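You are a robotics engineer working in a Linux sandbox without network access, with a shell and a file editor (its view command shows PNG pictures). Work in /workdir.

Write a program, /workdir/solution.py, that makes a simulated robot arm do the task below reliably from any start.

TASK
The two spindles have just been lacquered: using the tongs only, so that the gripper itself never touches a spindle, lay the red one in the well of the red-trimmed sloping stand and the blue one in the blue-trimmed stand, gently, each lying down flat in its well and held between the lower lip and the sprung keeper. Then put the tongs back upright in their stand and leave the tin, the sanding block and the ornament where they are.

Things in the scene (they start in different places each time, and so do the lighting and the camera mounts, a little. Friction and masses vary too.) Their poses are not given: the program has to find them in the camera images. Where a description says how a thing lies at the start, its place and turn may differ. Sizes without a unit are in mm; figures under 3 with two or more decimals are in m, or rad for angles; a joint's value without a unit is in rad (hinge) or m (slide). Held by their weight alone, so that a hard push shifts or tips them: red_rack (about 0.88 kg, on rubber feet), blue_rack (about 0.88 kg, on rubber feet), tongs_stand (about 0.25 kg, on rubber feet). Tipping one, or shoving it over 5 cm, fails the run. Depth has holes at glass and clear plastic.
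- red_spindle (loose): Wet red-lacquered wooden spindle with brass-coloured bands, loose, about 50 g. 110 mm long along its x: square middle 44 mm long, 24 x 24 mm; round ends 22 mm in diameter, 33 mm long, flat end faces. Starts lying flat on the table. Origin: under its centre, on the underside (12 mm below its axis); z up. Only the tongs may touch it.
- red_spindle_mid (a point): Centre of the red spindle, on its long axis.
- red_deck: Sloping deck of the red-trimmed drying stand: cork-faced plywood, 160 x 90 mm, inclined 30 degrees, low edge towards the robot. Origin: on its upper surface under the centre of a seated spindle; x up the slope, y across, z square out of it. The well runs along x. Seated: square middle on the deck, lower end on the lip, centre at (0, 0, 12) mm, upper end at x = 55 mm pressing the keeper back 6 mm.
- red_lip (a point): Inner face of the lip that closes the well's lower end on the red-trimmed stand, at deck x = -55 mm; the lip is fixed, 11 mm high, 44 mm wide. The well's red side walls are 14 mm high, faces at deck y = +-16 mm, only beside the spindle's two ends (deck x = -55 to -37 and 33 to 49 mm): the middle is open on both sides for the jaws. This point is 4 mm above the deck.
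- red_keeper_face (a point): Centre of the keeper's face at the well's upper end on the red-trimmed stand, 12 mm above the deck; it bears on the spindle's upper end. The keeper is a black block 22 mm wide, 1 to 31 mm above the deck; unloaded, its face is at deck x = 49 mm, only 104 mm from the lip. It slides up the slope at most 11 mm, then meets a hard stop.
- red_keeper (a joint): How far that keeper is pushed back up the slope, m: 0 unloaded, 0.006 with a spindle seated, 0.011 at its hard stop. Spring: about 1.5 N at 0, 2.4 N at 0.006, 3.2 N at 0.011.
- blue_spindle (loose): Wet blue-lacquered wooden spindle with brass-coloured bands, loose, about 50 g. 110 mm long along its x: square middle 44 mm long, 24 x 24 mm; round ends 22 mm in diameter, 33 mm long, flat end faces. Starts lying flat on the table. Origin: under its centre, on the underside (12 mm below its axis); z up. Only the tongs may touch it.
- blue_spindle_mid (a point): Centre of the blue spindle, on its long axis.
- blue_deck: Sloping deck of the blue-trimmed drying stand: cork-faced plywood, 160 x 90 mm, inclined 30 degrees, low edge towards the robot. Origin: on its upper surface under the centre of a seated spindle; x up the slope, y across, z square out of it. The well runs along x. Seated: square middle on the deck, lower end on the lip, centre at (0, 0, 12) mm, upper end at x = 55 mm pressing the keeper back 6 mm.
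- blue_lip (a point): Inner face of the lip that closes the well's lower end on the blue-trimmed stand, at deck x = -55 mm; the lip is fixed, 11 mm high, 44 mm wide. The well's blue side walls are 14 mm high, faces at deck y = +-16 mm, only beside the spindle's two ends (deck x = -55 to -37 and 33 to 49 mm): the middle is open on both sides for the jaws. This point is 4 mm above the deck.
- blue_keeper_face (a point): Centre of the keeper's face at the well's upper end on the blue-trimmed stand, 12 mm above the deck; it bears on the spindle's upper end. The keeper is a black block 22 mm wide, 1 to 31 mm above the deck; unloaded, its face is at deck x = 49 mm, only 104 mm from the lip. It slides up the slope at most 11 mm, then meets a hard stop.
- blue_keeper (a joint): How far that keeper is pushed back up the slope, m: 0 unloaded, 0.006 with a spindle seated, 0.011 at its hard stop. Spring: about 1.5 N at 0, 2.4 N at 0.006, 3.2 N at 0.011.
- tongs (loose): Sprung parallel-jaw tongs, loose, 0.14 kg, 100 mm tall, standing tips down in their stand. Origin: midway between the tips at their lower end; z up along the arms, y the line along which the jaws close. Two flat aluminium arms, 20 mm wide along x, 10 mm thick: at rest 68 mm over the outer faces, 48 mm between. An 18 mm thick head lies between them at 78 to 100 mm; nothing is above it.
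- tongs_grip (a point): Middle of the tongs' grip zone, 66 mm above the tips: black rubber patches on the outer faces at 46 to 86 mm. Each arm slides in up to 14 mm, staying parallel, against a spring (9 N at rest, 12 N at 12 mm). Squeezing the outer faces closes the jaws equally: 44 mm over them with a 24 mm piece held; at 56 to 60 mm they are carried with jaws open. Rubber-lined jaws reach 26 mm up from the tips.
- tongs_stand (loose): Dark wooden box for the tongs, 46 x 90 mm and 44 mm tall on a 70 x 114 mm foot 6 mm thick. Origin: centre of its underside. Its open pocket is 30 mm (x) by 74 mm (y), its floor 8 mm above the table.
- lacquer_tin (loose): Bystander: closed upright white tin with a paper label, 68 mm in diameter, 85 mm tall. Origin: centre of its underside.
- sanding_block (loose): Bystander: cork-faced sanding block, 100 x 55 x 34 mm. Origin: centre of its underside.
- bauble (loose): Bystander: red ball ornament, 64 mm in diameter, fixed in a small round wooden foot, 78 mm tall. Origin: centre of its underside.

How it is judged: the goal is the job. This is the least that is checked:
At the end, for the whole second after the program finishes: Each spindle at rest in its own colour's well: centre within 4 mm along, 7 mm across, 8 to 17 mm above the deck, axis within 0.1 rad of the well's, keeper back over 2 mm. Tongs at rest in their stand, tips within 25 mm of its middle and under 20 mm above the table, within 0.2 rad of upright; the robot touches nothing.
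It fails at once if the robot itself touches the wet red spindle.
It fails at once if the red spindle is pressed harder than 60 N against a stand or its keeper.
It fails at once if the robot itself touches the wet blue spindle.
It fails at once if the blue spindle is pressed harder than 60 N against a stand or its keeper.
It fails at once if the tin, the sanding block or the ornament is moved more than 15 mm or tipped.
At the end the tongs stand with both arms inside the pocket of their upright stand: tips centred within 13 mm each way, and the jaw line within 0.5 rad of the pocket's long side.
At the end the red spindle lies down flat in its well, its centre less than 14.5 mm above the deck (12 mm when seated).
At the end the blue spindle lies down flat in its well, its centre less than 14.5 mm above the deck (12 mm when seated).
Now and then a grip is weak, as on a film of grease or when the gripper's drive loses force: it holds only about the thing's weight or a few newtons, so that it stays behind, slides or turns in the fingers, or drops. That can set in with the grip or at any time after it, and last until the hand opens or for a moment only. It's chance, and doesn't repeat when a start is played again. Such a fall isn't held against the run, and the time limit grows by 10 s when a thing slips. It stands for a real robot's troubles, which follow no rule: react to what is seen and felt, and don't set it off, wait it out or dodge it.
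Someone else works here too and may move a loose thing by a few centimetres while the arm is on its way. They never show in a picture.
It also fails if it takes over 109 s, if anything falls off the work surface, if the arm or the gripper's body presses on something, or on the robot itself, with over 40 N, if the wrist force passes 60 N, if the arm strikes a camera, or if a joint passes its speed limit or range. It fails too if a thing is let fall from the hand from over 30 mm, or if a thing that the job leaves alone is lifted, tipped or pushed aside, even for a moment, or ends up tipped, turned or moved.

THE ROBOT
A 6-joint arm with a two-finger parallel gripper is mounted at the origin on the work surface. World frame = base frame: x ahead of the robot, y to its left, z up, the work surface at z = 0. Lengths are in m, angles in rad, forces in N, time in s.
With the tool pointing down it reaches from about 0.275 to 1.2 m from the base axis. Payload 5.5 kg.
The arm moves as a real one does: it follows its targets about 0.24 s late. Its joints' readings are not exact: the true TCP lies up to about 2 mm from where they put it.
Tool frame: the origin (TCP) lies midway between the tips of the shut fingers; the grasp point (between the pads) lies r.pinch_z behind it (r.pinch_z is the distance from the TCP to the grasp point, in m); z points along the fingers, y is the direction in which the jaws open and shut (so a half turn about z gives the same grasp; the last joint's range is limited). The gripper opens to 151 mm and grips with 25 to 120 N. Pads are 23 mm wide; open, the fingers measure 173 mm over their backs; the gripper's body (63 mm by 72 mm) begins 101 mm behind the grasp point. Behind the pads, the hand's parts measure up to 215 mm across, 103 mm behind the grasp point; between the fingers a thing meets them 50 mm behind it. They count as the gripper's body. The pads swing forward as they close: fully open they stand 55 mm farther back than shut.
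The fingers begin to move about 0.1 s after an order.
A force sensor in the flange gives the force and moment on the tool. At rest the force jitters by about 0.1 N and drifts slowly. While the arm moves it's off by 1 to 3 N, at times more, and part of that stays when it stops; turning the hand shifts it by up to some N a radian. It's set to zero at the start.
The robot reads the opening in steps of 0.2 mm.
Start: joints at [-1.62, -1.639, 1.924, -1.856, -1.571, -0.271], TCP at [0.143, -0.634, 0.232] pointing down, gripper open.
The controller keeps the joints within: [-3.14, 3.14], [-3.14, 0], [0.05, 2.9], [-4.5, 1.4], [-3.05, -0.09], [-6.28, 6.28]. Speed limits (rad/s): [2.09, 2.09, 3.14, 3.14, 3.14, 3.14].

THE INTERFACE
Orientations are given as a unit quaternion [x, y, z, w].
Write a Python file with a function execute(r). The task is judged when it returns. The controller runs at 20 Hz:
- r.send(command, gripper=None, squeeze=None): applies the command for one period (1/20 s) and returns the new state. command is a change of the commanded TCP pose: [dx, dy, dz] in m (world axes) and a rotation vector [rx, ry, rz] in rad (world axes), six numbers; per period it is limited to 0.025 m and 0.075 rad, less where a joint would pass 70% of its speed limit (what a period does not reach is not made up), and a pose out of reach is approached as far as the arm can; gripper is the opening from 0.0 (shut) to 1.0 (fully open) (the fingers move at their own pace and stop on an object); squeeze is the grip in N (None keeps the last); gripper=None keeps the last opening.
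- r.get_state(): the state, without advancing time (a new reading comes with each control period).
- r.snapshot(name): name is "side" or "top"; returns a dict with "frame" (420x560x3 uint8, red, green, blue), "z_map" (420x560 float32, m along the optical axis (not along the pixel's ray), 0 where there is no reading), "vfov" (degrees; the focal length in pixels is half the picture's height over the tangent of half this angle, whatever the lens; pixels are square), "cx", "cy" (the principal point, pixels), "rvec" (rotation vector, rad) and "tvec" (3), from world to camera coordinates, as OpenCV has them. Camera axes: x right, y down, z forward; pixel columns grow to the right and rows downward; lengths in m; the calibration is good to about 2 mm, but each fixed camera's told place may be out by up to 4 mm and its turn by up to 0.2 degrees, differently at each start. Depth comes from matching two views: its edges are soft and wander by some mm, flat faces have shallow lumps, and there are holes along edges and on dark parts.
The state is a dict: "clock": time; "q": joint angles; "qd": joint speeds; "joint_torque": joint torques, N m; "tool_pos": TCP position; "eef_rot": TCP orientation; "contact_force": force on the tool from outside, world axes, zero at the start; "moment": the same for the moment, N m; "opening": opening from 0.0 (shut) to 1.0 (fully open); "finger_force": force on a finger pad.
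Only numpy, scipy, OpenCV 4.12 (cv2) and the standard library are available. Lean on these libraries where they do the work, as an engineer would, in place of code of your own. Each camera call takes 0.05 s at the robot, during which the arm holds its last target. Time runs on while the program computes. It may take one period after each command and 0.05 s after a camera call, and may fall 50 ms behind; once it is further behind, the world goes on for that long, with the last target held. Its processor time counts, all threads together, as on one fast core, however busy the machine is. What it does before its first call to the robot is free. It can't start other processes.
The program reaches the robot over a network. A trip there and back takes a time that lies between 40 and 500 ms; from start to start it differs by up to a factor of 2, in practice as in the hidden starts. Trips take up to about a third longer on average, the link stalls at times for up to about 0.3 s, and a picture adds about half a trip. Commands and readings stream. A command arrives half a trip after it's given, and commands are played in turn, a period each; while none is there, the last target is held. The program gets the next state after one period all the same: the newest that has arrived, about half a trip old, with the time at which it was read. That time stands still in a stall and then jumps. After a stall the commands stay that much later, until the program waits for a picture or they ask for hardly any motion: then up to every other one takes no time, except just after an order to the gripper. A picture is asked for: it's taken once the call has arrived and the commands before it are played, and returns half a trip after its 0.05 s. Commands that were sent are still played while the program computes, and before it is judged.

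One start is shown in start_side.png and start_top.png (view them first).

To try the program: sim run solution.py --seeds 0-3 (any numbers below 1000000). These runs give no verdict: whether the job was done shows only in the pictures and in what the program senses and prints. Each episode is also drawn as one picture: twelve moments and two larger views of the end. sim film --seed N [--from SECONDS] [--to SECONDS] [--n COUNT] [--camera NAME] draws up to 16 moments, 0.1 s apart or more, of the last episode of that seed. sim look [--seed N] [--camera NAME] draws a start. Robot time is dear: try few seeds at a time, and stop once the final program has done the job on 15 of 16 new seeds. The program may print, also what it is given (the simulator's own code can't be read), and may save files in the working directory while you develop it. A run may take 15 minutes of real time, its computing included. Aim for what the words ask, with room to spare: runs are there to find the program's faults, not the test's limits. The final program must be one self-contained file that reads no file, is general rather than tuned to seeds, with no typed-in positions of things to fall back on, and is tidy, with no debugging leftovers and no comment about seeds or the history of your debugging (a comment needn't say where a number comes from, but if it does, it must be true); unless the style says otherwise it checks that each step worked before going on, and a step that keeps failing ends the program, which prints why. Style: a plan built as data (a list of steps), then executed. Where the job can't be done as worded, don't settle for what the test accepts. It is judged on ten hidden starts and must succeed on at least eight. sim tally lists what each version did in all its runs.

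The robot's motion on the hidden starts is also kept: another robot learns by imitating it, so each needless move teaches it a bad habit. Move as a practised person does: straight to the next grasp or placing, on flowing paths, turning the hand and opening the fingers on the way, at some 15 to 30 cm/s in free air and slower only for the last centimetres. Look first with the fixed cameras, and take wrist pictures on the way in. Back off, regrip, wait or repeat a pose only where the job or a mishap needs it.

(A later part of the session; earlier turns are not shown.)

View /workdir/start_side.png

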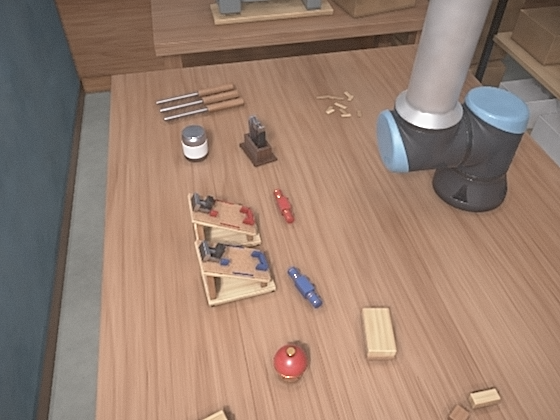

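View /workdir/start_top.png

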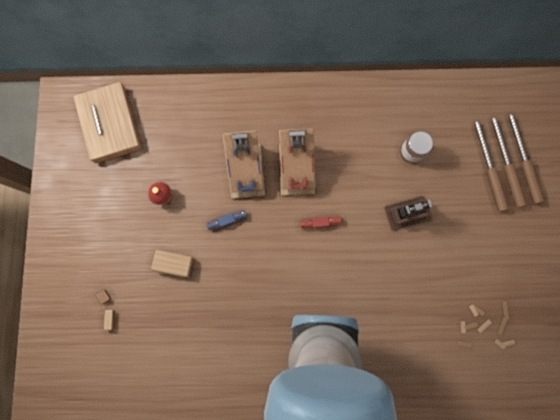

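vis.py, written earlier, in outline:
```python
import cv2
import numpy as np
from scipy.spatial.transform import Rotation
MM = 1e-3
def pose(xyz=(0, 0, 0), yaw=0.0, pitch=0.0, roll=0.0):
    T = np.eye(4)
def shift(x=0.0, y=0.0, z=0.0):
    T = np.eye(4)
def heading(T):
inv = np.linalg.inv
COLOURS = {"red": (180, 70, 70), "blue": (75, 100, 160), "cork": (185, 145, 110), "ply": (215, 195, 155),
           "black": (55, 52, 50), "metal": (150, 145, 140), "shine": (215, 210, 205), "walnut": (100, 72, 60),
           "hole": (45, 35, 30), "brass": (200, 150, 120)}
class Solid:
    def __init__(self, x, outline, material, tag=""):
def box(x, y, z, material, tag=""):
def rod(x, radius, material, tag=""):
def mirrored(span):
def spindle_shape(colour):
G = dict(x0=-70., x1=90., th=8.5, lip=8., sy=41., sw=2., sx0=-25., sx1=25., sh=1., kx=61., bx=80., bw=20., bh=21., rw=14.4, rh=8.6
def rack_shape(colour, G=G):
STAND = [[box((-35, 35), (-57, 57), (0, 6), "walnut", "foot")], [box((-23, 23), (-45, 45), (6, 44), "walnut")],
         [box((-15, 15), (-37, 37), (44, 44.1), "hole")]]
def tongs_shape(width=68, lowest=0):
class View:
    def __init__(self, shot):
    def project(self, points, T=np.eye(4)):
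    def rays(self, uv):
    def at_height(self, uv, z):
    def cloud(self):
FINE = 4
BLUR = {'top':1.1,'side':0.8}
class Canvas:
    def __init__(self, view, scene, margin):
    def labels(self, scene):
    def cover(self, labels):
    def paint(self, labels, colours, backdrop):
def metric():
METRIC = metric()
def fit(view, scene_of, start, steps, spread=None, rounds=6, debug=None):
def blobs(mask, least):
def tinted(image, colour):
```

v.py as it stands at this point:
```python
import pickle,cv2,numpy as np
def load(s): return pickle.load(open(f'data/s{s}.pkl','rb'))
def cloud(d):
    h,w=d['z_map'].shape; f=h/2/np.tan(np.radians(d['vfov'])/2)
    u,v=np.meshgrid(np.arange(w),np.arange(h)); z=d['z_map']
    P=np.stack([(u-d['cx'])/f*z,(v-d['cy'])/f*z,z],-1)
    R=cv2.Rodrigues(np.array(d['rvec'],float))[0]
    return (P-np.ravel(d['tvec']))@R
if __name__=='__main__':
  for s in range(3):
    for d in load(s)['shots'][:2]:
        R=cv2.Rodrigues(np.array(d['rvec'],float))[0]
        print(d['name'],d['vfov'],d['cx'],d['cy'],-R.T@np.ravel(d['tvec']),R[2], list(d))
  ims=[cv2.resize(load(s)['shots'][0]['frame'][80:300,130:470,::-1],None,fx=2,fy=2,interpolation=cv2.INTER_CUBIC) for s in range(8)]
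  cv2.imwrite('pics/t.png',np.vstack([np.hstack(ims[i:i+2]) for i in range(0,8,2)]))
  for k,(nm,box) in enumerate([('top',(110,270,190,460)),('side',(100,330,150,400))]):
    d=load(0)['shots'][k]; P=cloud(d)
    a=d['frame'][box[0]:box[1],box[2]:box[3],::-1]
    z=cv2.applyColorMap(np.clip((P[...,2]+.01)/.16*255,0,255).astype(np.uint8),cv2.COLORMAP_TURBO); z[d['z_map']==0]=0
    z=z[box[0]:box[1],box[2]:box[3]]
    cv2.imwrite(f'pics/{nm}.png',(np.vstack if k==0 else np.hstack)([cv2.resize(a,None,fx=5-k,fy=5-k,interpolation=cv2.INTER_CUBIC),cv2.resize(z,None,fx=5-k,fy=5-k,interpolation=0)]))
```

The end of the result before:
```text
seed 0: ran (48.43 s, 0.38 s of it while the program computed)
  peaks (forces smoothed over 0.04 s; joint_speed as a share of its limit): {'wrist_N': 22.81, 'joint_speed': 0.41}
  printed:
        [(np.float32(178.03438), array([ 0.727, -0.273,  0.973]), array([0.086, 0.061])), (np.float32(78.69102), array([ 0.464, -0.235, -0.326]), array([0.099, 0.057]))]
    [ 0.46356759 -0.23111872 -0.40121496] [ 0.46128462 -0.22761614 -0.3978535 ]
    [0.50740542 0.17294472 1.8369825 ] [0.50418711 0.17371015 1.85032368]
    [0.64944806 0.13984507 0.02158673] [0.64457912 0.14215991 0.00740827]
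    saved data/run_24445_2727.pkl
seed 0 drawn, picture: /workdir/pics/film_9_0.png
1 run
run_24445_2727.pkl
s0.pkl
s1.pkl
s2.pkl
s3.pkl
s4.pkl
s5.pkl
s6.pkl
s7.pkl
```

```bash
cd /workdir; cat > show.py <<'E'
import pickle,sys,cv2,numpy as np
from vis import View
log,shots=pickle.load(open(sys.argv[1],'rb'))
for nm in ('side','top'):
    ims=[]
    for d in shots:
        if d['name']!=nm or d['k']==0: continue
        u,v=View(d).project(d['state']['tool_pos']-[0,0,.03]).astype(int)
        im=cv2.getRectSubPix(d['frame'][...,::-1].copy(),(120,120),(float(u),float(v)))
        im=cv2.resize(im,None,fx=4,fy=4,interpolation=cv2.INTER_CUBIC); cv2.putText(im,'%s %.1f'%(d['tag'],d['state']['clock']),(5,20),0,.7,(0,255,255),2); ims.append(im)
    while len(ims)%4: ims.append(ims[0]*0)
    if ims: cv2.imwrite(f'pics/{nm}.png',np.vstack([np.hstack(ims[i:i+4]) for i in range(0,len(ims),4)]))
E
python3 show.py data/run_24445_2727.pkl
cat > dump.py <<'E'
import pickle,sys,numpy as np
from scipy.spatial.transform import Rotation as R
np.set_printoptions(suppress=True,linewidth=200,precision=2,floatmode='fixed')
log,shots=pickle.load(open(sys.argv[1],'rb'))
a,b,n=map(float,sys.argv[2:5])
c=shots[0]['state']['tool_pos'].copy()
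for i,(cm,g,sq,s,tag) in enumerate(log):
    c=c+cm[:3]
    if a<=s['clock']<=b and i%n==0:
        M=R.from_quat(s['eef_rot']).as_matrix()@np.diag([1,-1,-1])
        print(i,tag,'%.2f'%s['clock'],(s['tool_pos']*1e3).round(1),'lag',(c-s['tool_pos'])@M*1e3,'F',s['contact_force']@M,'M',s['moment']@M*10,'w%.1f f%.1f'%(s['opening']*150.8,s['finger_force']))
E
python3 dump.py data/run_24445_2727.pkl 0 50 3
```

View /workdir/pics/side.png

View /workdir/pics/top.png

View /workdir/pics/film_9_0.png

```text
0 to 0.92 [ 143.00 -634.10  232.00] lag [-0.38  0.47 -0.09] F [-0.13  0.13  0.12] M [-0.04 -0.06 -0.00] w150.9 f0.0
3 to 1.07 [ 143.00 -634.10  232.00] lag [-5.90  7.28 -1.34] F [-0.03  0.01  0.09] M [ 0.01 -0.04 -0.02] w150.9 f0.0
6 to 1.22 [ 143.10 -634.00  232.00] lag [-17.19  21.20  -3.91] F [ 0.14  0.14 -0.12] M [-0.28 -0.21  0.00] w146.3 f0.0
9 to 1.37 [ 145.10 -631.40  231.50] lag [-31.38  39.23  -7.16] F [-0.76 -0.96 -0.31] M [-0.98 -0.48  0.08] w126.9 f0.0
12 to 1.52 [ 151.20 -623.80  230.10] lag [-44.75  57.99 -10.46] F [-0.21 -0.95  0.07] M [-1.24 -0.68  0.05] w99.9 f0.0
15 to 1.66 [ 161.70 -610.60  227.70] lag [-55.48  76.56 -13.49] F [-0.33 -1.11 -0.18] M [-1.39 -0.37  0.01] w95.0 f0.0
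18 to 1.82 [ 178.60 -589.60  224.00] lag [-60.14  91.84 -15.81] F [-0.45 -1.64 -0.83] M [-1.22 -0.27 -0.02] w95.0 f0.0
21 to 1.98 [ 200.10 -562.80  219.20] lag [-59.63 104.45 -17.41] F [-0.13 -2.32 -0.03] M [-1.22  0.07  0.08] w95.0 f0.0
24 to 2.11 [ 220.50 -537.40  214.60] lag [-59.42 119.97 -19.39] F [-1.52 -2.46 -0.26] M [-1.37  0.26  0.12] w95.0 f0.0
27 to 2.27 [ 247.30 -503.90  208.50] lag [-51.29 127.25 -19.90] F [-2.44 -3.51  0.63] M [-1.64  0.66  0.06] w95.0 f0.0
30 to 2.42 [ 274.70 -469.60  202.20] lag [-41.36 131.76 -20.01] F [-2.38 -3.38 -0.11] M [-1.41  0.76  0.18] w95.0 f0.0
33 to 2.58 [ 304.60 -432.00  195.30] lag [-28.56 129.13 -19.12] F [-3.13 -4.97  0.35] M [-1.52  0.99  0.18] w95.0 f0.0
36 to 2.73 [ 332.90 -396.30  188.80] lag [-16.82 123.75 -18.00] F [-3.78 -3.98 -1.53] M [-1.57  1.25  0.28] w95.0 f0.0
39 to 2.87 [ 358.70 -363.50  182.70] lag [ -6.83 115.75 -16.67] F [-3.95 -5.56  0.05] M [-1.44  1.61  0.27] w95.0 f0.0
42 to 3.02 [ 384.40 -330.70  176.70] lag [  1.74 100.43 -14.39] F [-4.57 -6.85  0.68] M [-1.30  1.70  0.38] w95.0 f0.0
45 to 3.17 [ 408.80 -299.40  171.00] lag [  7.06  78.58 -11.29] F [-6.38 -5.70 -0.62] M [-1.20  2.14  0.39] w95.0 f0.0
48 to 3.32 [ 427.40 -275.30  166.70] lag [ 8.26 56.55 -8.16] F [-5.50 -6.12 -0.11] M [-0.98  2.17  0.54] w95.0 f0.0
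51  3.47 [ 443.20 -254.80  163.00] lag [ 6.01 31.30 -4.54] F [-7.73 -5.06 -0.03] M [-0.77  2.54  0.56] w95.0 f0.0
54  3.62 [ 454.50 -239.90  160.30] lag [ 2.88 12.84 -1.88] F [-7.13 -6.08 -1.23] M [-1.00  2.20  0.52] w95.0 f0.0
57  3.76 [ 459.40 -233.40  159.10] lag [ 1.18  4.88 -0.70] F [-7.36 -5.55 -0.27] M [-1.26  2.43  0.52] w95.0 f0.0
60 down 4.64 [ 462.40 -229.40  158.40] lag [ 0.00  0.00 -4.72] F [-7.63 -5.93 -0.24] M [-2.00  2.70  0.55] w95.0 f0.0
63 down 4.78 [ 462.40 -229.40  158.40] lag [ -0.00   0.00 -17.17] F [-7.94 -5.88 -0.43] M [-2.00  2.73  0.61] w95.0 f0.0
66 down 4.92 [ 462.50 -229.40  157.30] lag [ -0.09   0.04 -33.71] F [-7.51 -5.54  0.31] M [-2.00  2.63  0.54] w95.0 f0.0
69 down 5.08 [ 462.60 -229.50  150.80] lag [ -0.20   0.08 -47.36] F [-7.59 -5.97  0.31] M [-1.93  2.68  0.54] w95.0 f0.0
72 down 5.23 [ 462.60 -229.60  138.70] lag [ -0.29   0.12 -55.46] F [-6.95 -6.06  0.39] M [-1.89  2.61  0.48] w95.0 f0.0
75 down 5.38 [ 462.70 -229.60  121.90] lag [ -0.35   0.14 -56.30] F [-7.65 -5.28  0.63] M [-1.86  2.62  0.53] w95.0 f0.0
78 down 5.53 [ 462.70 -229.60  103.00] lag [ -0.35   0.15 -49.82] F [-7.21 -6.14  0.09] M [-2.08  2.55  0.45] w95.0 f0.0
81 down 5.68 [ 462.70 -229.60   84.30] lag [ -0.32   0.14 -35.89] F [-7.29 -5.96  0.25] M [-2.25  2.62  0.54] w95.0 f0.0
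84  5.84 [ 462.60 -229.60   67.00] lag [ -0.23   0.10 -18.63] F [-6.59 -5.86 -0.58] M [-1.86  2.49  0.57] w95.0 f0.0
87  5.99 [ 462.40 -229.40   55.80] lag [ 0.01  0.00 -7.35] F [-7.56 -4.85 -0.39] M [-1.78  2.69  0.56] w95.0 f0.0
90 close 6.84 [ 462.40 -229.40   48.40] lag [ 0.00 -0.00 -0.00] F [-7.63 -5.56 -0.04] M [-1.90  2.62  0.59] w95.0 f0.0
93 close 7.01 [ 462.40 -229.40   48.40] lag [-0.00 -0.00 -0.00] F [-7.39 -5.74  0.15] M [-1.84  2.56  0.53] w95.0 f0.0
96 close 7.16 [ 462.40 -229.40   48.40] lag [-0.01  0.00 -0.01] F [-7.47 -5.47 -0.09] M [-1.87  2.41  0.56] w87.4 f0.0
99 close 7.31 [ 462.80 -229.70   48.80] lag [-0.47  0.19 -0.42] F [-9.17 -5.32 26.09] M [ 1.37 12.63  0.45] w63.9 f14.2
102 close 7.45 [ 463.60 -230.60   49.90] lag [-1.55  0.64 -1.46] F [-9.68 -5.24 21.61] M [ 2.66 12.41  0.69] w58.4 f14.3
105 close 7.61 [ 463.60 -230.60   49.90] lag [-1.55  0.64 -1.46] F [-9.76 -5.16 21.39] M [ 2.62 12.14  0.66] w58.4 f14.3
108 close 7.76 [ 463.60 -230.60   49.90] lag [-1.55  0.64 -1.46] F [-9.74 -5.05 21.23] M [ 2.62 12.12  0.74] w58.4 f14.3
111 close 7.88 [ 463.60 -230.60   49.90] lag [-1.55  0.64 -1.46] F [-9.67 -5.53 21.41] M [ 2.64 12.18  0.65] w58.4 f14.3
114 lift 8.77 [ 463.60 -230.60   49.90] lag [-1.55  0.64 -0.74] F [-9.74 -5.19 21.28] M [ 2.51 12.13  0.64] w58.4 f14.3
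117 lift 8.92 [ 463.60 -230.60   49.90] lag [-1.52  0.63  8.94] F [-9.80 -5.29 21.34] M [ 2.50 12.09  0.71] w58.4 f14.3
120 lift 9.05 [ 463.50 -230.50   50.00] lag [-1.37  0.55 26.60] F [-7.52 -6.00 13.67] M [0.56 2.14 0.73] w58.4 f12.9
123 lift 9.21 [ 462.30 -229.20   52.00] lag [ 0.15 -0.06 46.43] F [-7.79 -6.57 -2.66] M [-1.86  2.89  0.54] w58.2 f10.7
126 lift 9.36 [ 462.30 -229.20   62.00] lag [ 0.17 -0.06 58.21] F [-7.21 -4.85 -2.78] M [-1.80  2.49  0.50] w58.2 f10.7
129 lift 9.45 [ 462.40 -229.30   71.60] lag [ 0.04 -0.01 66.41] F [-7.42 -5.83 -1.90] M [-2.00  2.54  0.51] w58.2 f10.7
132 lift 9.65 [ 462.60 -229.60   97.80] lag [-0.25  0.11 49.91] F [-6.86 -6.90 -0.92] M [-2.20  2.70  0.54] w58.2 f10.7
135  9.81 [ 462.60 -229.50  116.10] lag [-0.24  0.10 32.36] F [-7.20 -6.14 -1.47] M [-1.92  2.49  0.48] w58.2 f10.7
138  9.96 [ 462.60 -229.50  131.70] lag [-0.23  0.09 16.70] F [-7.83 -6.75 -1.77] M [-2.33  2.60  0.53] w58.2 f10.7
141  10.12 [ 462.60 -229.50  142.60] lag [-0.20  0.08  5.80] F [-6.79 -5.24 -1.44] M [-1.76  2.48  0.56] w58.2 f10.7
144  10.26 [ 462.50 -229.40  146.40] lag [-0.05  0.02  1.99] F [-7.69 -6.24 -1.87] M [-2.18  2.55  0.52] w58.2 f10.7
147 tosp 11.11 [ 462.30 -229.30  148.30] lag [-0.73  2.76  0.06] F [-7.75 -5.76 -1.71] M [-1.99  2.59  0.55] w58.2 f10.7
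150 tosp 11.24 [ 462.30 -229.30  148.30] lag [-4.90 16.62 -0.28] F [-7.44 -5.71 -1.94] M [-1.97  2.62  0.56] w58.2 f10.7
153 tosp 11.41 [ 462.50 -228.30  148.30] lag [-11.85  39.33  -0.85] F [-7.06 -6.63 -2.11] M [-2.99  2.39  0.56] w58.2 f10.7
156 tosp 11.55 [ 463.10 -222.60  148.10] lag [-20.61  65.02  -1.49] F [-7.19 -6.53 -1.80] M [-3.39  2.14  0.52] w58.2 f10.7
159 tosp 11.72 [ 465.00 -206.30  147.80] lag [-30.77  85.51  -2.04] F [-6.08 -7.26 -1.19] M [-3.44  1.63  0.47] w58.2 f10.7
162 tosp 11.86 [ 467.80 -183.40  147.30] lag [-43.10 102.26  -2.54] F [-6.67 -7.30 -1.22] M [-3.20  1.77  0.46] w58.2 f10.7
165 tosp 12.01 [ 471.60 -151.40  146.50] lag [-56.45 110.40  -2.86] F [-5.19 -7.03 -2.49] M [-2.98  1.55  0.38] w58.2 f10.7
168 tosp 12.16 [ 476.10 -113.40  145.60] lag [-69.59 110.98  -3.02] F [-5.13 -5.37 -2.28] M [-2.41  1.52  0.38] w58.2 f10.7
171 tosp 12.30 [480.60 -73.80 144.70] lag [-81.31 106.92  -3.08] F [-4.61 -5.08 -2.15] M [-1.95  1.31  0.27] w58.2 f10.7
174 tosp 12.44 [485.30 -32.40 143.70] lag [-89.24  96.88  -3.01] F [-4.79 -4.48 -0.86] M [-1.38  1.23  0.25] w58.2 f10.7
177 tosp 12.60 [490.30  14.00 142.60] lag [-88.59  77.85  -2.69] F [-3.09 -2.56 -0.93] M [-1.00  1.09  0.10] w58.2 f10.7
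180 tosp 12.76 [494.90  58.30 141.60] lag [-79.82  57.05  -2.27] F [-2.29 -2.89 -1.21] M [-0.41  1.31  0.07] w58.2 f10.7
183 tosp 12.92 [498.90  98.20 140.70] lag [-62.58  36.70  -1.69] F [-0.86 -2.47 -2.13] M [-0.42  1.12 -0.01] w58.2 f10.7
186  13.06 [501.80 128.10 140.00] lag [-40.69  20.23  -1.06] F [-1.49 -0.89 -1.00] M [0.21 1.49 0.06] w58.2 f10.7
189  13.21 [504.00 151.80 139.40] lag [-19.83   8.53  -0.46] F [-0.55 -0.66 -1.79] M [ 0.21  1.66 -0.08] w58.2 f10.7
192  13.36 [505.10 165.60 139.00] lag [-7.24  2.90 -0.13] F [-0.95 -0.43 -1.50] M [ 0.27  1.47 -0.00] w58.2 f10.7
195  13.51 [505.50 170.90 138.90] lag [-2.24  0.97  0.07] F [-1.12 -0.89 -1.36] M [-0.13  0.83  0.01] w58.2 f10.7
198 down 14.38 [505.70 173.30 138.80] lag [ 0.03  0.12 -3.74] F [-0.32 -0.81 -1.41] M [-0.36  0.23 -0.02] w58.2 f10.7
201 down 14.52 [505.70 173.30 138.80] lag [  0.04   0.12 -13.93] F [-0.36 -0.92 -1.56] M [-0.23  0.17  0.02] w58.2 f10.7
204 down 14.68 [505.80 173.30 137.80] lag [  0.01   0.04 -27.31] F [-0.51 -0.37 -1.64] M [-0.16  0.26  0.08] w58.2 f10.7
207 down 14.83 [505.80 173.30 132.30] lag [ -0.01  -0.05 -38.33] F [-0.28 -1.13 -0.93] M [-0.23  0.10  0.05] w58.2 f10.7
210 down 14.98 [505.90 173.30 122.00] lag [ -0.02  -0.09 -44.59] F [-0.96 -1.29 -1.47] M [-0.34  0.31  0.03] w58.2 f10.7
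213 down 15.12 [505.90 173.30 109.00] lag [ -0.03  -0.14 -45.98] F [-1.12 -1.43 -1.00] M [-0.44  0.35  0.04] w58.2 f10.7
216 down 15.28 [505.90 173.30  92.40] lag [ -0.03  -0.13 -39.57] F [-0.39 -0.29 -1.50] M [-0.26  0.04 -0.03] w58.2 f10.7
219 down 15.42 [505.90 173.30  78.40] lag [ -0.02  -0.09 -29.51] F [-0.41 -1.29 -0.79] M [-0.25  0.27 -0.00] w58.2 f10.7
222  15.57 [505.80 173.30  64.80] lag [  0.00   0.02 -15.84] F [ 0.10 -0.08 -1.66] M [-0.04  0.09  0.02] w58.2 f10.7
225  15.72 [505.60 173.30  54.90] lag [ 0.04  0.16 -5.94] F [-0.49  0.24 -1.63] M [-0.07  0.23  0.09] w58.2 f10.7
228  15.88 [505.60 173.30  50.60] lag [ 0.05  0.19 -1.67] F [-0.82 -0.78 -1.59] M [-0.34  0.37  0.02] w58.2 f10.7
231 close2 16.74 [505.70 173.30  48.80] lag [0.04 0.13 0.11] F [-0.84 -0.83 -1.17] M [-0.34  0.35  0.11] w58.2 f10.7
234 close2 16.88 [505.70 173.30  48.80] lag [0.04 0.12 0.11] F [-0.93 -0.68 -1.18] M [-0.34  0.37  0.09] w58.2 f10.7
237 close2 17.02 [505.70 173.30  48.80] lag [0.03 0.12 0.11] F [-0.88 -0.95 -1.49] M [-0.20  0.39  0.09] w46.8 f12.2
240 close2 17.19 [506.00 173.30  49.10] lag [-0.05 -0.22 -0.18] F [-1.07 -0.68  3.05] M [-0.54  1.03  0.07] w41.3 f41.2
243 close2 17.33 [506.00 173.30  49.10] lag [-0.05 -0.22 -0.18] F [-1.17 -0.74  2.81] M [-0.46  0.96  0.07] w41.3 f41.2
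246 close2 17.49 [506.00 173.30  49.10] lag [-0.05 -0.22 -0.19] F [-0.99 -0.76  2.89] M [-0.50  0.93  0.10] w41.3 f41.2
249 close2 17.63 [506.00 173.30  49.10] lag [-0.05 -0.21 -0.18] F [-1.13 -0.66  2.70] M [-0.57  0.96  0.10] w41.3 f41.2
252 close2 17.78 [506.00 173.30  49.10] lag [-0.05 -0.22 -0.18] F [-1.01 -0.75  2.82] M [-0.54  1.08  0.07] w41.3 f41.2
255 lift2 18.64 [506.00 173.30  49.10] lag [-0.05 -0.21  3.18] F [-0.97 -1.06  3.04] M [-0.56  1.01  0.03] w41.3 f41.2
258 lift2 18.80 [506.00 173.30  49.10] lag [-0.04 -0.21 18.56] F [-1.01 -0.78  2.41] M [-0.46  0.99  0.05] w41.3 f41.2
261 lift2 18.95 [505.60 173.30  49.70] lag [ 0.06  0.21 41.43] F [-0.38 -0.33 -2.80] M [-0.26  0.16 -0.02] w41.3 f40.9
264 lift2 19.11 [505.40 173.30  56.30] lag [ 0.07  0.29 61.58] F [-0.72 -0.65 -2.85] M [-0.20  0.51  0.05] w41.3 f40.9
267 lift2 19.25 [505.60 173.30  70.20] lag [ 0.03  0.12 72.80] F [-0.73 -1.21 -2.81] M [-0.19  0.32  0.06] w41.3 f41.0
270 lift2 19.41 [506.00 173.30  93.10] lag [-0.06 -0.21 68.52] F [-0.57 -0.43 -3.05] M [ 0.01  0.30 -0.00] w41.3 f41.0
273 lift2 19.55 [506.20 173.30 116.50] lag [-0.12 -0.43 52.39] F [-0.63 -0.71 -2.64] M [-0.19  0.45  0.10] w41.3 f41.0
276 tohover 19.69 [506.30 173.30 138.70] lag [ 0.72  0.58 29.98] F [ 0.19 -0.74 -2.13] M [-0.23  0.06  0.00] w41.3 f41.0
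279 tohover 19.85 [506.20 173.30 157.00] lag [ 3.13  3.65 10.96] F [-0.23 -1.25 -1.88] M [-0.37  0.26 -0.03] w41.3 f41.0
282 tohover 20.00 [506.30 173.20 164.90] lag [6.65 8.14 1.92] F [-0.87 -0.43 -1.78] M [-0.43  0.41  0.11] w41.3 f41.0
285 tohover 20.15 [507.80 172.50 167.20] lag [10.52 12.44 -1.93] F [-0.19 -0.77 -1.75] M [-0.76  0.78  0.04] w41.3 f41.0
288 tohover 20.30 [511.20 171.00 167.30] lag [14.45 15.33 -4.12] F [-1.43 -1.39 -1.49] M [-1.31  1.78  0.11] w41.3 f41.0
291 tohover 20.45 [516.40 168.80 166.30] lag [18.23 16.36 -5.96] F [-2.33 -2.27 -2.52] M [-2.30  3.19  0.07] w41.3 f41.0
294 tohover 20.60 [523.00 166.00 164.90] lag [21.52 15.44 -7.75] F [-2.05 -2.46 -2.12] M [-3.22  5.05  0.12] w41.3 f41.0
297 tohover 20.75 [530.80 162.80 163.30] lag [23.80 12.75 -9.46] F [-4.18 -4.79 -2.25] M [-4.34  7.51  0.24] w41.3 f41.0
300 tohover 20.91 [539.80 159.10 161.40] lag [ 24.16   8.53 -10.65] F [-5.05 -5.08 -3.31] M [-5.00 10.41  0.32] w41.3 f41.0
303 tohover 21.05 [548.00 155.80 159.70] lag [ 23.69   4.58 -11.46] F [-6.75 -6.01 -1.71] M [-5.38 12.85  0.41] w41.3 f41.0
306 tohover 21.21 [557.00 152.00 157.90] lag [ 20.56   0.52 -10.98] F [-6.82 -5.66 -1.01] M [-4.85 15.48  0.50] w41.3 f41.0
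309 tohover 21.35 [564.50 148.80 156.30] lag [16.92 -1.99 -9.81] F [-8.23 -6.39 -0.92] M [-4.66 17.66  0.50] w41.3 f41.0
312 tohover 21.51 [571.90 145.60 154.90] lag [11.44 -3.02 -7.10] F [-10.79  -5.53  -1.73] M [-3.92 20.06  0.77] w41.3 f41.0
315  21.64 [576.90 143.40 153.90] lag [ 6.79 -2.47 -4.23] F [-11.22  -4.84  -1.54] M [-3.20 21.51  0.82] w41.3 f41.0
318  21.80 [581.20 141.50 153.20] lag [ 2.99 -1.26 -1.66] F [-11.29  -5.63  -0.80] M [-2.71 22.58  0.84] w41.3 f41.0
321  21.94 [583.20 140.60 152.90] lag [ 1.37 -0.47 -0.45] F [-11.59  -5.36  -0.29] M [-2.21 23.03  0.87] w41.3 f41.0
324  22.09 [584.00 140.20 152.90] lag [ 0.67 -0.14 -0.02] F [-12.05  -5.53  -0.30] M [-1.86 23.22  0.95] w41.3 f41.0
327 low 22.96 [584.40 140.10 152.90] lag [ 0.33 -0.02 -1.27] F [-12.40  -5.05  -0.57] M [-1.74 23.33  0.86] w41.3 f41.0
330 low 23.11 [584.40 140.10 152.90] lag [ 0.33 -0.02 -7.50] F [-12.10  -5.35  -0.69] M [-1.76 23.42  0.90] w41.3 f41.0
333 low 23.26 [584.60 140.10 152.50] lag [  0.30  -0.05 -15.96] F [-12.28  -5.18  -0.14] M [-1.60 23.43  0.91] w41.3 f41.0
336 low 23.41 [586.10 140.10 150.10] lag [  0.24  -0.02 -21.93] F [-12.01  -5.61  -0.21] M [-1.79 23.28  0.87] w41.3 f41.0
339 low 23.55 [589.00 140.20 145.20] lag [  0.20  -0.02 -22.45] F [-11.31  -5.75  -0.40] M [-1.91 23.16  0.80] w41.3 f41.0
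342  23.70 [592.80 140.20 138.40] lag [  0.23  -0.01 -16.09] F [-12.29  -5.75   0.47] M [-1.80 23.38  0.82] w41.3 f41.0
345  23.86 [596.80 140.30 131.40] lag [ 0.30 -0.01 -8.01] F [-11.86  -5.87  -1.01] M [-1.99 23.32  0.87] w41.3 f41.0
348  24.00 [599.20 140.30 127.00] lag [ 0.38 -0.00 -3.05] F [-12.47  -6.00  -0.93] M [-1.87 23.39  0.86] w41.3 f41.0
351  24.06 [599.80 140.30 126.00] lag [ 0.40 -0.01 -1.91] F [-12.26  -5.92  -1.62] M [-1.97 23.40  0.86] w41.3 f41.0
354 push 25.10 [600.90 140.30 124.30] lag [ 0.35 -0.02  0.14] F [-11.71  -6.25  -0.26] M [-1.94 23.13  0.85] w41.3 f41.0
357 push 25.24 [600.90 140.30 124.30] lag [ 0.64 -0.02  0.14] F [-11.56  -6.05  -0.20] M [-1.89 23.17  0.80] w41.3 f41.0
360 push 25.39 [600.90 140.40 124.30] lag [ 1.23 -0.02  0.14] F [-11.59  -6.07  -0.42] M [-1.94 23.12  0.81] w41.3 f41.0
363 push 25.56 [601.00 140.40 124.40] lag [ 1.97 -0.02  0.14] F [-11.86  -5.89  -0.40] M [-1.91 23.18  0.70] w41.3 f41.0
366 push 25.70 [601.20 140.40 124.50] lag [ 2.76 -0.02  0.14] F [-11.58  -6.23   0.13] M [-1.91 23.13  0.79] w41.3 f41.0
369 push 25.85 [601.70 140.40 124.80] lag [ 3.45 -0.02  0.14] F [-11.80  -6.06  -0.02] M [-1.86 23.27  0.86] w41.3 f41.0
372 push 26.00 [602.40 140.40 125.20] lag [ 4.00 -0.02  0.14] F [-11.49  -5.86   0.17] M [-1.81 23.15  0.82] w41.3 f41.0
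375 push 26.16 [603.40 140.40 125.80] lag [ 4.37 -0.01  0.14] F [-11.92  -6.46  -0.76] M [-1.92 23.26  0.87] w41.3 f41.0
378 push 26.30 [604.40 140.40 126.40] lag [ 4.72 -0.02  0.14] F [-12.47  -5.87  -1.21] M [-2.00 23.50  0.83] w41.3 f41.0
381 push 26.46 [605.70 140.40 127.10] lag [ 4.80 -0.02  0.14] F [-12.47  -6.19  -0.46] M [-2.06 23.50  0.86] w41.3 f41.0
384 push 26.60 [606.90 140.40 127.80] lag [ 4.90 -0.02  0.14] F [-12.74  -6.29  -0.42] M [-1.98 23.48  0.91] w41.3 f41.0
387 push 26.76 [608.10 140.50 128.40] lag [ 4.95 -0.03  0.23] F [-14.35  -6.50  -0.76] M [-2.11 30.91  0.69] w41.3 f41.0
390 push 26.90 [609.20 140.50 129.00] lag [ 4.92 -0.04  0.28] F [-14.57  -6.54  -0.14] M [-2.41 31.51  0.66] w41.3 f41.0
393 push 26.92 [609.30 140.50 129.00] lag [ 5.84 -0.04  0.29] F [-14.41  -6.19  -0.35] M [-2.37 31.51  0.66] w41.3 f41.0
396 push 27.20 [611.60 140.50 130.30] lag [ 4.15 -0.03  0.31] F [-14.52  -5.89  -0.11] M [-2.26 32.88  0.57] w41.3 f41.0
399 push 27.35 [612.20 140.50 130.60] lag [ 4.05 -0.04  0.32] F [-14.46  -5.90  -0.86] M [-2.57 33.41  0.57] w41.3 f41.0
402 push 27.50 [612.80 140.50 131.00] lag [ 3.61 -0.04  0.33] F [-14.30  -5.39  -0.22] M [-2.47 33.83  0.55] w41.3 f41.0
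405  27.65 [613.60 140.60 131.40] lag [ 2.73 -0.04  0.34] F [-14.94  -5.72  -0.05] M [-2.53 34.53  0.57] w41.3 f41.0
408  27.80 [614.30 140.60 131.80] lag [ 1.95 -0.04  0.35] F [-15.15  -5.88   0.17] M [-2.68 35.05  0.58] w41.3 f41.0
411  27.96 [614.80 140.60 132.10] lag [ 1.30 -0.04  0.35] F [-15.61  -5.95   0.13] M [-2.67 35.38  0.56] w41.3 f41.0
414  28.10 [615.10 140.60 132.30] lag [ 1.05 -0.04  0.36] F [-15.19  -5.83   0.34] M [-2.52 35.58  0.59] w41.3 f41.0
417 lower 29.22 [615.20 140.60 132.30] lag [ 0.92 -0.06  0.18] F [-15.42  -5.63  -0.22] M [-1.64 35.65  0.70] w41.3 f41.0
420 lower 29.37 [615.20 140.60 132.30] lag [ 0.92 -0.06 -0.68] F [-15.29  -5.55   0.33] M [-1.66 35.65  0.70] w41.3 f41.0
423 lower 29.52 [615.20 140.60 132.30] lag [ 0.93 -0.06 -2.04] F [-15.44  -5.45   0.06] M [-1.73 35.70  0.65] w41.3 f41.0
426 lower 29.68 [615.40 140.60 131.90] lag [ 0.92 -0.06 -3.47] F [-15.45  -5.63  -0.07] M [-1.89 35.67  0.68] w41.3 f41.0
429 lower 29.82 [615.80 140.60 131.20] lag [ 0.92 -0.06 -4.66] F [-15.26  -4.76   0.21] M [-1.69 35.63  0.64] w41.3 f41.0
432 lower 29.98 [616.50 140.60 129.90] lag [ 0.93 -0.05 -5.29] F [-14.86  -5.00   0.29] M [-1.77 35.50  0.54] w41.3 f41.0
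435 lower 30.11 [617.30 140.60 128.60] lag [ 0.93 -0.05 -5.71] F [-14.86  -6.20   0.34] M [-1.95 35.42  0.53] w41.3 f41.0
438 lower 30.15 [617.60 140.60 128.10] lag [ 0.93 -0.05 -6.88] F [-14.62  -5.77   0.66] M [-1.90 35.33  0.53] w41.3 f41.0
441 lower 30.42 [619.30 140.70 125.10] lag [ 0.95 -0.06 -4.68] F [-14.27  -5.90  -0.38] M [-1.89 35.33  0.56] w41.3 f41.0
444 lower 30.57 [619.80 140.70 124.20] lag [ 0.95 -0.06 -4.22] F [-14.51  -6.19   0.16] M [-2.03 35.24  0.58] w41.3 f41.0
447  30.73 [620.50 140.70 123.00] lag [ 0.93 -0.06 -2.94] F [-14.64  -5.52   0.46] M [-1.80 35.37  0.59] w41.3 f41.0
450  30.87 [621.20 140.70 121.90] lag [ 0.94 -0.06 -1.63] F [-14.27  -5.81   0.92] M [-1.82 35.30  0.55] w41.3 f41.0
453  31.02 [621.70 140.70 120.90] lag [ 0.95 -0.06 -0.47] F [-14.52  -6.05   0.14] M [-1.84 35.25  0.58] w41.3 f41.0
456  31.18 [622.00 140.70 120.40] lag [ 0.95 -0.07  0.08] F [-14.44  -5.66   0.28] M [-1.82 35.33  0.55] w41.3 f41.0
459 seat 32.20 [622.20 140.70 120.20] lag [ 0.94 -0.08  0.05] F [-14.30  -5.73   0.19] M [-1.24 35.26  0.62] w41.3 f41.0
462 seat 32.34 [622.20 140.70 120.20] lag [ 0.94 -0.07 -0.40] F [-14.36  -5.80   0.16] M [-1.20 35.27  0.64] w41.3 f41.0
465 seat 32.48 [622.20 140.70 120.10] lag [ 0.94 -0.08 -0.77] F [-14.56  -5.73   0.20] M [-1.53 35.37  0.62] w41.3 f41.0
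468 seat 32.63 [622.30 140.70 119.90] lag [ 0.94 -0.07 -0.92] F [-14.43  -6.52   0.09] M [-1.96 35.40  0.55] w41.3 f41.0
471 seat 32.79 [622.60 140.70 119.50] lag [ 0.94 -0.06 -0.95] F [-14.65  -6.29   1.05] M [-1.85 35.34  0.60] w41.3 f41.0
474 seat 32.94 [622.80 140.70 119.10] lag [ 0.94 -0.06 -0.98] F [-15.08  -5.97   0.94] M [-1.81 35.54  0.61] w41.3 f41.0
477 seat 33.09 [623.00 140.70 118.80] lag [ 0.94 -0.06 -0.99] F [-14.49  -5.71   0.90] M [-1.69 35.29  0.61] w41.3 f41.0
480 rest 33.24 [623.30 140.70 118.50] lag [ 0.76 -0.06 -0.95] F [-15.12  -5.74   6.02] M [-1.84 38.10  0.61] w41.3 f41.6
483 rest 33.38 [623.70 140.70 118.50] lag [ 0.46 -0.05 -0.67] F [-15.01  -5.33   9.33] M [-1.68 37.33  0.71] w41.3 f41.9
486 rest 33.52 [624.10 140.70 118.40] lag [ 0.16 -0.04 -0.40] F [-15.09  -5.18  12.48] M [-1.67 36.76  0.76] w41.3 f42.2
489 rest 33.69 [624.40 140.70 118.30] lag [-0.04 -0.04 -0.25] F [-15.32  -5.16  13.57] M [-1.68 36.48  0.72] w41.3 f42.3
492 rest 33.84 [624.40 140.70 118.30] lag [-0.10 -0.04 -0.20] F [-14.97  -5.56  13.97] M [-1.65 36.50  0.72] w41.3 f42.4
495 rest 33.99 [624.40 140.70 118.30] lag [-0.12 -0.04 -0.19] F [-14.96  -5.62  14.08] M [-1.76 36.49  0.74] w41.3 f42.4
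498 open 34.87 [624.40 140.70 118.30] lag [-0.11 -0.04 -0.18] F [-15.05  -5.46  14.60] M [-1.77 36.67  0.79] w41.3 f42.4
501 open 35.02 [624.50 140.70 118.30] lag [-0.12 -0.04 -0.18] F [-15.09  -5.60  14.45] M [-1.73 36.62  0.69] w41.3 f42.4
504 open 35.17 [624.30 140.70 117.90] lag [ 0.23 -0.02  0.08] F [-11.36  -5.90  -0.47] M [-1.82 22.16  0.79] w58.1 f9.6
507 open 35.31 [624.30 140.70 117.90] lag [ 0.24 -0.02  0.10] F [-11.70  -5.65   0.05] M [-1.84 22.17  0.80] w58.1 f9.6
510 open 35.48 [624.30 140.70 117.90] lag [ 0.25 -0.01  0.10] F [-11.84  -5.59  -0.33] M [-1.84 22.25  0.83] w58.1 f9.6
513 open 35.62 [624.30 140.70 117.90] lag [ 0.25 -0.02  0.10] F [-11.60  -5.84  -0.29] M [-1.87 22.28  0.82] w58.1 f9.6
516 up 35.76 [624.30 140.70 117.90] lag [ 0.24 -0.01  0.61] F [-11.30  -5.78  -0.28] M [-1.88 22.21  0.88] w58.1 f9.6
519 up 35.92 [624.30 140.70 117.90] lag [ 0.24 -0.02  7.38] F [-11.65  -5.89  -0.33] M [-1.90 22.24  0.85] w58.1 f9.6
522 up 36.08 [624.20 140.70 118.00] lag [ 0.25 -0.00 19.72] F [-11.43  -5.87  -0.55] M [-1.91 22.13  0.78] w58.1 f9.6
525 up 36.22 [623.10 140.60 119.70] lag [ 0.32  0.03 32.93] F [-11.37  -5.84  -1.05] M [-1.80 22.06  0.76] w58.1 f9.6
528 up 36.37 [619.70 140.60 125.70] lag [ 0.30  0.01 41.29] F [-12.06  -6.53  -0.84] M [-2.04 22.35  0.79] w58.1 f9.6
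531 up 36.52 [614.00 140.50 135.80] lag [ 0.18  0.02 42.22] F [-11.01  -6.10  -1.54] M [-1.81 22.29  0.82] w58.1 f9.6
534 up 36.67 [606.70 140.40 148.80] lag [ 0.04  0.02 34.06] F [-11.33  -6.03  -1.22] M [-1.92 22.29  0.81] w58.1 f9.6
537  36.82 [600.10 140.30 160.40] lag [-0.04  0.02 21.19] F [-10.76  -6.18  -0.34] M [-1.85 21.89  0.72] w58.1 f9.6
540  36.97 [594.40 140.20 170.30] lag [-0.05  0.00  9.73] F [-11.80  -5.76  -0.18] M [-1.97 22.40  0.90] w58.1 f9.6
543  37.11 [591.20 140.20 175.60] lag [-0.00 -0.01  3.60] F [-11.43  -6.35   0.30] M [-1.89 22.16  0.82] w58.1 f9.6
546 home 37.98 [589.30 140.20 178.50] lag [ 0.09 -0.45  0.17] F [-11.20  -6.71  -0.27] M [-2.12 22.05  0.80] w58.1 f9.6
549 home 38.12 [589.30 140.20 178.50] lag [-2.11 -6.70  0.85] F [-11.18  -6.85  -0.20] M [-2.09 22.05  0.74] w58.1 f9.6
552 home 38.27 [589.20 140.00 178.50] lag [ -6.61 -19.47   2.24] F [-11.18  -6.20  -0.88] M [-1.72 21.97  0.73] w58.1 f9.6
555 home 38.42 [588.40 137.70 178.20] lag [-12.24 -35.79   3.95] F [-10.92  -5.67  -0.15] M [-1.15 21.83  0.81] w58.1 f9.6
558 home 38.58 [585.90 130.20 177.60] lag [-17.50 -51.92   5.41] F [-11.43  -5.11  -0.21] M [-0.99 21.65  0.84] w58.1 f9.6
561 home 38.73 [581.40 116.80 176.50] lag [-21.57 -66.21   6.22] F [-11.29  -4.60  -0.69] M [-1.11 21.02  0.79] w58.1 f9.6
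564 home 38.88 [575.20  97.90 174.90] lag [-24.11 -78.15   6.27] F [-11.10  -4.84   0.17] M [-1.29 19.93  0.73] w58.1 f9.6
567 home 39.02 [567.40  74.50 173.00] lag [-25.05 -87.68   5.60] F [-10.61  -5.53  -1.61] M [-2.00 19.04  0.77] w58.1 f9.6
570 home 39.17 [558.80  48.90 170.80] lag [-24.88 -96.10   4.46] F [-12.02  -4.93  -0.60] M [-1.88 17.94  0.83] w58.1 f9.6
573 home 39.33 [548.50  18.30 168.30] lag [-22.58 -99.57   2.74] F [-10.94  -3.65  -0.11] M [-1.81 16.30  0.79] w58.1 f9.6
576 home 39.48 [538.40 -11.40 165.80] lag [ -20.02 -102.81    1.09] F [-11.40  -4.96  -0.32] M [-2.61 14.78  0.77] w58.1 f9.6
579 home 39.63 [526.70 -45.70 163.10] lag [-15.60 -99.23  -0.80] F [-8.41 -5.52 -0.91] M [-2.94 12.74  0.64] w58.1 f9.6
582 home 39.77 [516.10 -76.50 160.60] lag [-11.76 -96.08  -2.23] F [-9.98 -6.50 -1.11] M [-2.98 11.25  0.68] w58.1 f9.6
585 home 39.92 [ 505.80 -106.40  158.20] lag [ -7.86 -89.57  -3.28] F [-8.11 -5.65 -1.46] M [-3.02  9.39  0.61] w58.1 f9.6
588 home 40.08 [ 494.20 -139.50  155.60] lag [ -3.67 -74.51  -3.69] F [-9.17 -6.71 -1.67] M [-3.17  7.56  0.65] w58.1 f9.6
591 home 40.23 [ 485.30 -164.90  153.50] lag [ -1.16 -61.35  -3.56] F [-8.75 -6.52 -0.89] M [-3.29  6.01  0.59] w58.1 f9.6
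594 home 40.38 [ 477.10 -188.10  151.70] lag [  0.37 -43.35  -2.80] F [-8.07 -5.78 -0.85] M [-2.94  4.61  0.60] w58.1 f9.6
597  40.51 [ 471.20 -204.80  150.30] lag [  0.72 -26.06  -1.75] F [-7.36 -6.73 -1.36] M [-3.13  3.95  0.60] w58.1 f9.6
600  40.67 [ 466.00 -219.40  149.10] lag [  0.47 -10.54  -0.66] F [-7.13 -6.99 -1.73] M [-3.14  2.83  0.57] w58.1 f9.6
603  40.83 [ 463.60 -226.00  148.60] lag [ 0.22 -3.59 -0.18] F [-7.83 -5.70 -1.92] M [-2.63  2.70  0.55] w58.1 f9.6
606 in 41.70 [ 462.30 -229.30  148.30] lag [ 0.11 -0.05 -0.18] F [-7.40 -5.11 -1.48] M [-1.80  2.53  0.59] w58.1 f9.6
609 in 41.88 [ 462.30 -229.30  148.30] lag [ 0.11 -0.05 -4.58] F [-7.32 -5.11 -1.59] M [-1.74  2.54  0.59] w58.1 f9.6
612 in 42.02 [ 462.40 -229.30  148.20] lag [  0.10  -0.05 -13.16] F [-7.36 -5.01 -1.89] M [-1.70  2.65  0.56] w58.1 f9.6
615 in 42.17 [ 462.40 -229.30  146.60] lag [  0.04  -0.02 -23.31] F [-7.12 -5.72 -1.44] M [-1.89  2.60  0.60] w58.1 f9.6
618 in 42.32 [ 462.40 -229.40  141.50] lag [ -0.01  -0.00 -31.96] F [-7.21 -6.48 -0.89] M [-2.16  2.56  0.51] w58.1 f9.6
621 in 42.47 [ 462.40 -229.40  132.90] lag [ -0.01   0.00 -37.87] F [-7.38 -6.34 -1.37] M [-2.01  2.53  0.49] w58.1 f9.6
624 in 42.61 [ 462.50 -229.40  122.90] lag [ -0.04   0.01 -41.92] F [-7.37 -5.61 -0.84] M [-1.90  2.51  0.55] w58.1 f9.6
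627 in 42.77 [ 462.50 -229.40  108.60] lag [ -0.08   0.03 -40.20] F [-6.71 -5.44 -1.53] M [-1.79  2.55  0.48] w58.1 f9.6
630 in 42.91 [ 462.50 -229.40   96.30] lag [ -0.07   0.02 -37.66] F [-7.62 -5.33 -2.31] M [-1.94  2.59  0.53] w58.1 f9.6
633 in 43.07 [ 462.50 -229.40   81.90] lag [ -0.03   0.01 -29.21] F [-7.56 -5.82 -0.73] M [-2.06  2.64  0.52] w58.1 f9.6
636  43.22 [ 462.40 -229.40   69.70] lag [  0.03  -0.01 -18.30] F [-7.77 -5.63 -1.01] M [-1.87  2.77  0.57] w58.1 f9.6
639  43.37 [ 462.40 -229.30   60.30] lag [ 0.10 -0.04 -8.86] F [-7.92 -5.24 -2.10] M [-1.86  2.78  0.56] w58.1 f9.6
642  43.52 [ 462.30 -229.20   54.50] lag [ 0.19 -0.08 -3.11] F [-7.71 -5.56 -1.57] M [-1.81  2.69  0.62] w58.1 f9.6
645  43.67 [ 462.30 -229.20   52.30] lag [ 0.17 -0.07 -0.88] F [-7.66 -6.01 -1.07] M [-1.95  2.69  0.56] w58.1 f9.6
648 rel 43.82 [ 462.30 -229.30   51.60] lag [ 0.14 -0.06 -0.18] F [-7.74 -5.51 -1.11] M [-1.93  2.72  0.56] w58.1 f9.6
651 rel 43.88 [ 462.30 -229.30   51.50] lag [ 0.13 -0.06 -0.07] F [-7.66 -5.96 -1.22] M [-1.96  2.69  0.56] w58.1 f9.6
654 rel 44.12 [ 462.40 -229.30   51.40] lag [ 0.06 -0.03  0.03] F [-7.52 -6.06  0.45] M [-2.01  2.73  0.48] w76.4 f0.0
657 rel 44.27 [ 462.40 -229.40   51.40] lag [-0.00 -0.00 -0.01] F [-7.74 -5.88 -0.07] M [-1.99  2.62  0.51] w89.9 f0.0
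660 rel 44.42 [ 462.40 -229.40   51.40] lag [ 0.00 -0.00  0.00] F [-7.85 -5.85  0.05] M [-1.99  2.70  0.51] w89.9 f0.0
663 rel 44.57 [ 462.40 -229.40   51.40] lag [ 0.00 -0.00  0.00] F [-7.74 -5.88 -0.17] M [-2.02  2.62  0.50] w89.9 f0.0
666  44.72 [ 462.40 -229.40   51.40] lag [ 0.00 -0.00  0.71] F [-7.67 -5.83 -0.22] M [-2.06  2.64  0.55] w89.9 f0.0
669  44.87 [ 462.40 -229.40   51.40] lag [-0.00 -0.00 10.09] F [-7.65 -5.96 -0.17] M [-2.03  2.70  0.57] w89.9 f0.0
672  45.02 [ 462.40 -229.40   51.50] lag [ 0.02 -0.01 27.26] F [-7.57 -6.12 -0.11] M [-1.98  2.57  0.56] w89.9 f0.0
675  45.17 [ 462.30 -229.30   54.10] lag [ 0.12 -0.05 45.85] F [-7.47 -6.55 -0.95] M [-2.16  2.53  0.54] w89.9 f0.0
678  45.33 [ 462.40 -229.30   63.90] lag [ 0.07 -0.02 57.14] F [-7.46 -5.49 -1.21] M [-1.93  2.61  0.55] w89.9 f0.0
681  45.47 [ 462.50 -229.40   78.90] lag [-0.12  0.05 59.46] F [-7.89 -6.60 -1.00] M [-2.08  2.63  0.50] w89.9 f0.0
684  45.62 [ 462.70 -229.60   98.20] lag [-0.33  0.14 49.54] F [-7.27 -5.94 -0.58] M [-1.94  2.49  0.52] w89.9 f0.0
687  45.77 [ 462.70 -229.70  118.50] lag [-0.40  0.16 29.95] F [-7.72 -6.07  0.32] M [-1.94  2.69  0.61] w89.9 f0.0
690  45.92 [ 462.70 -229.70  133.80] lag [-0.40  0.16 14.67] F [-7.82 -5.01 -0.21] M [-1.75  2.59  0.54] w89.9 f0.0
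693  46.07 [ 462.70 -229.60  143.30] lag [-0.31  0.12  5.08] F [-7.40 -6.14  0.24] M [-2.11  2.52  0.54] w89.9 f0.0
```

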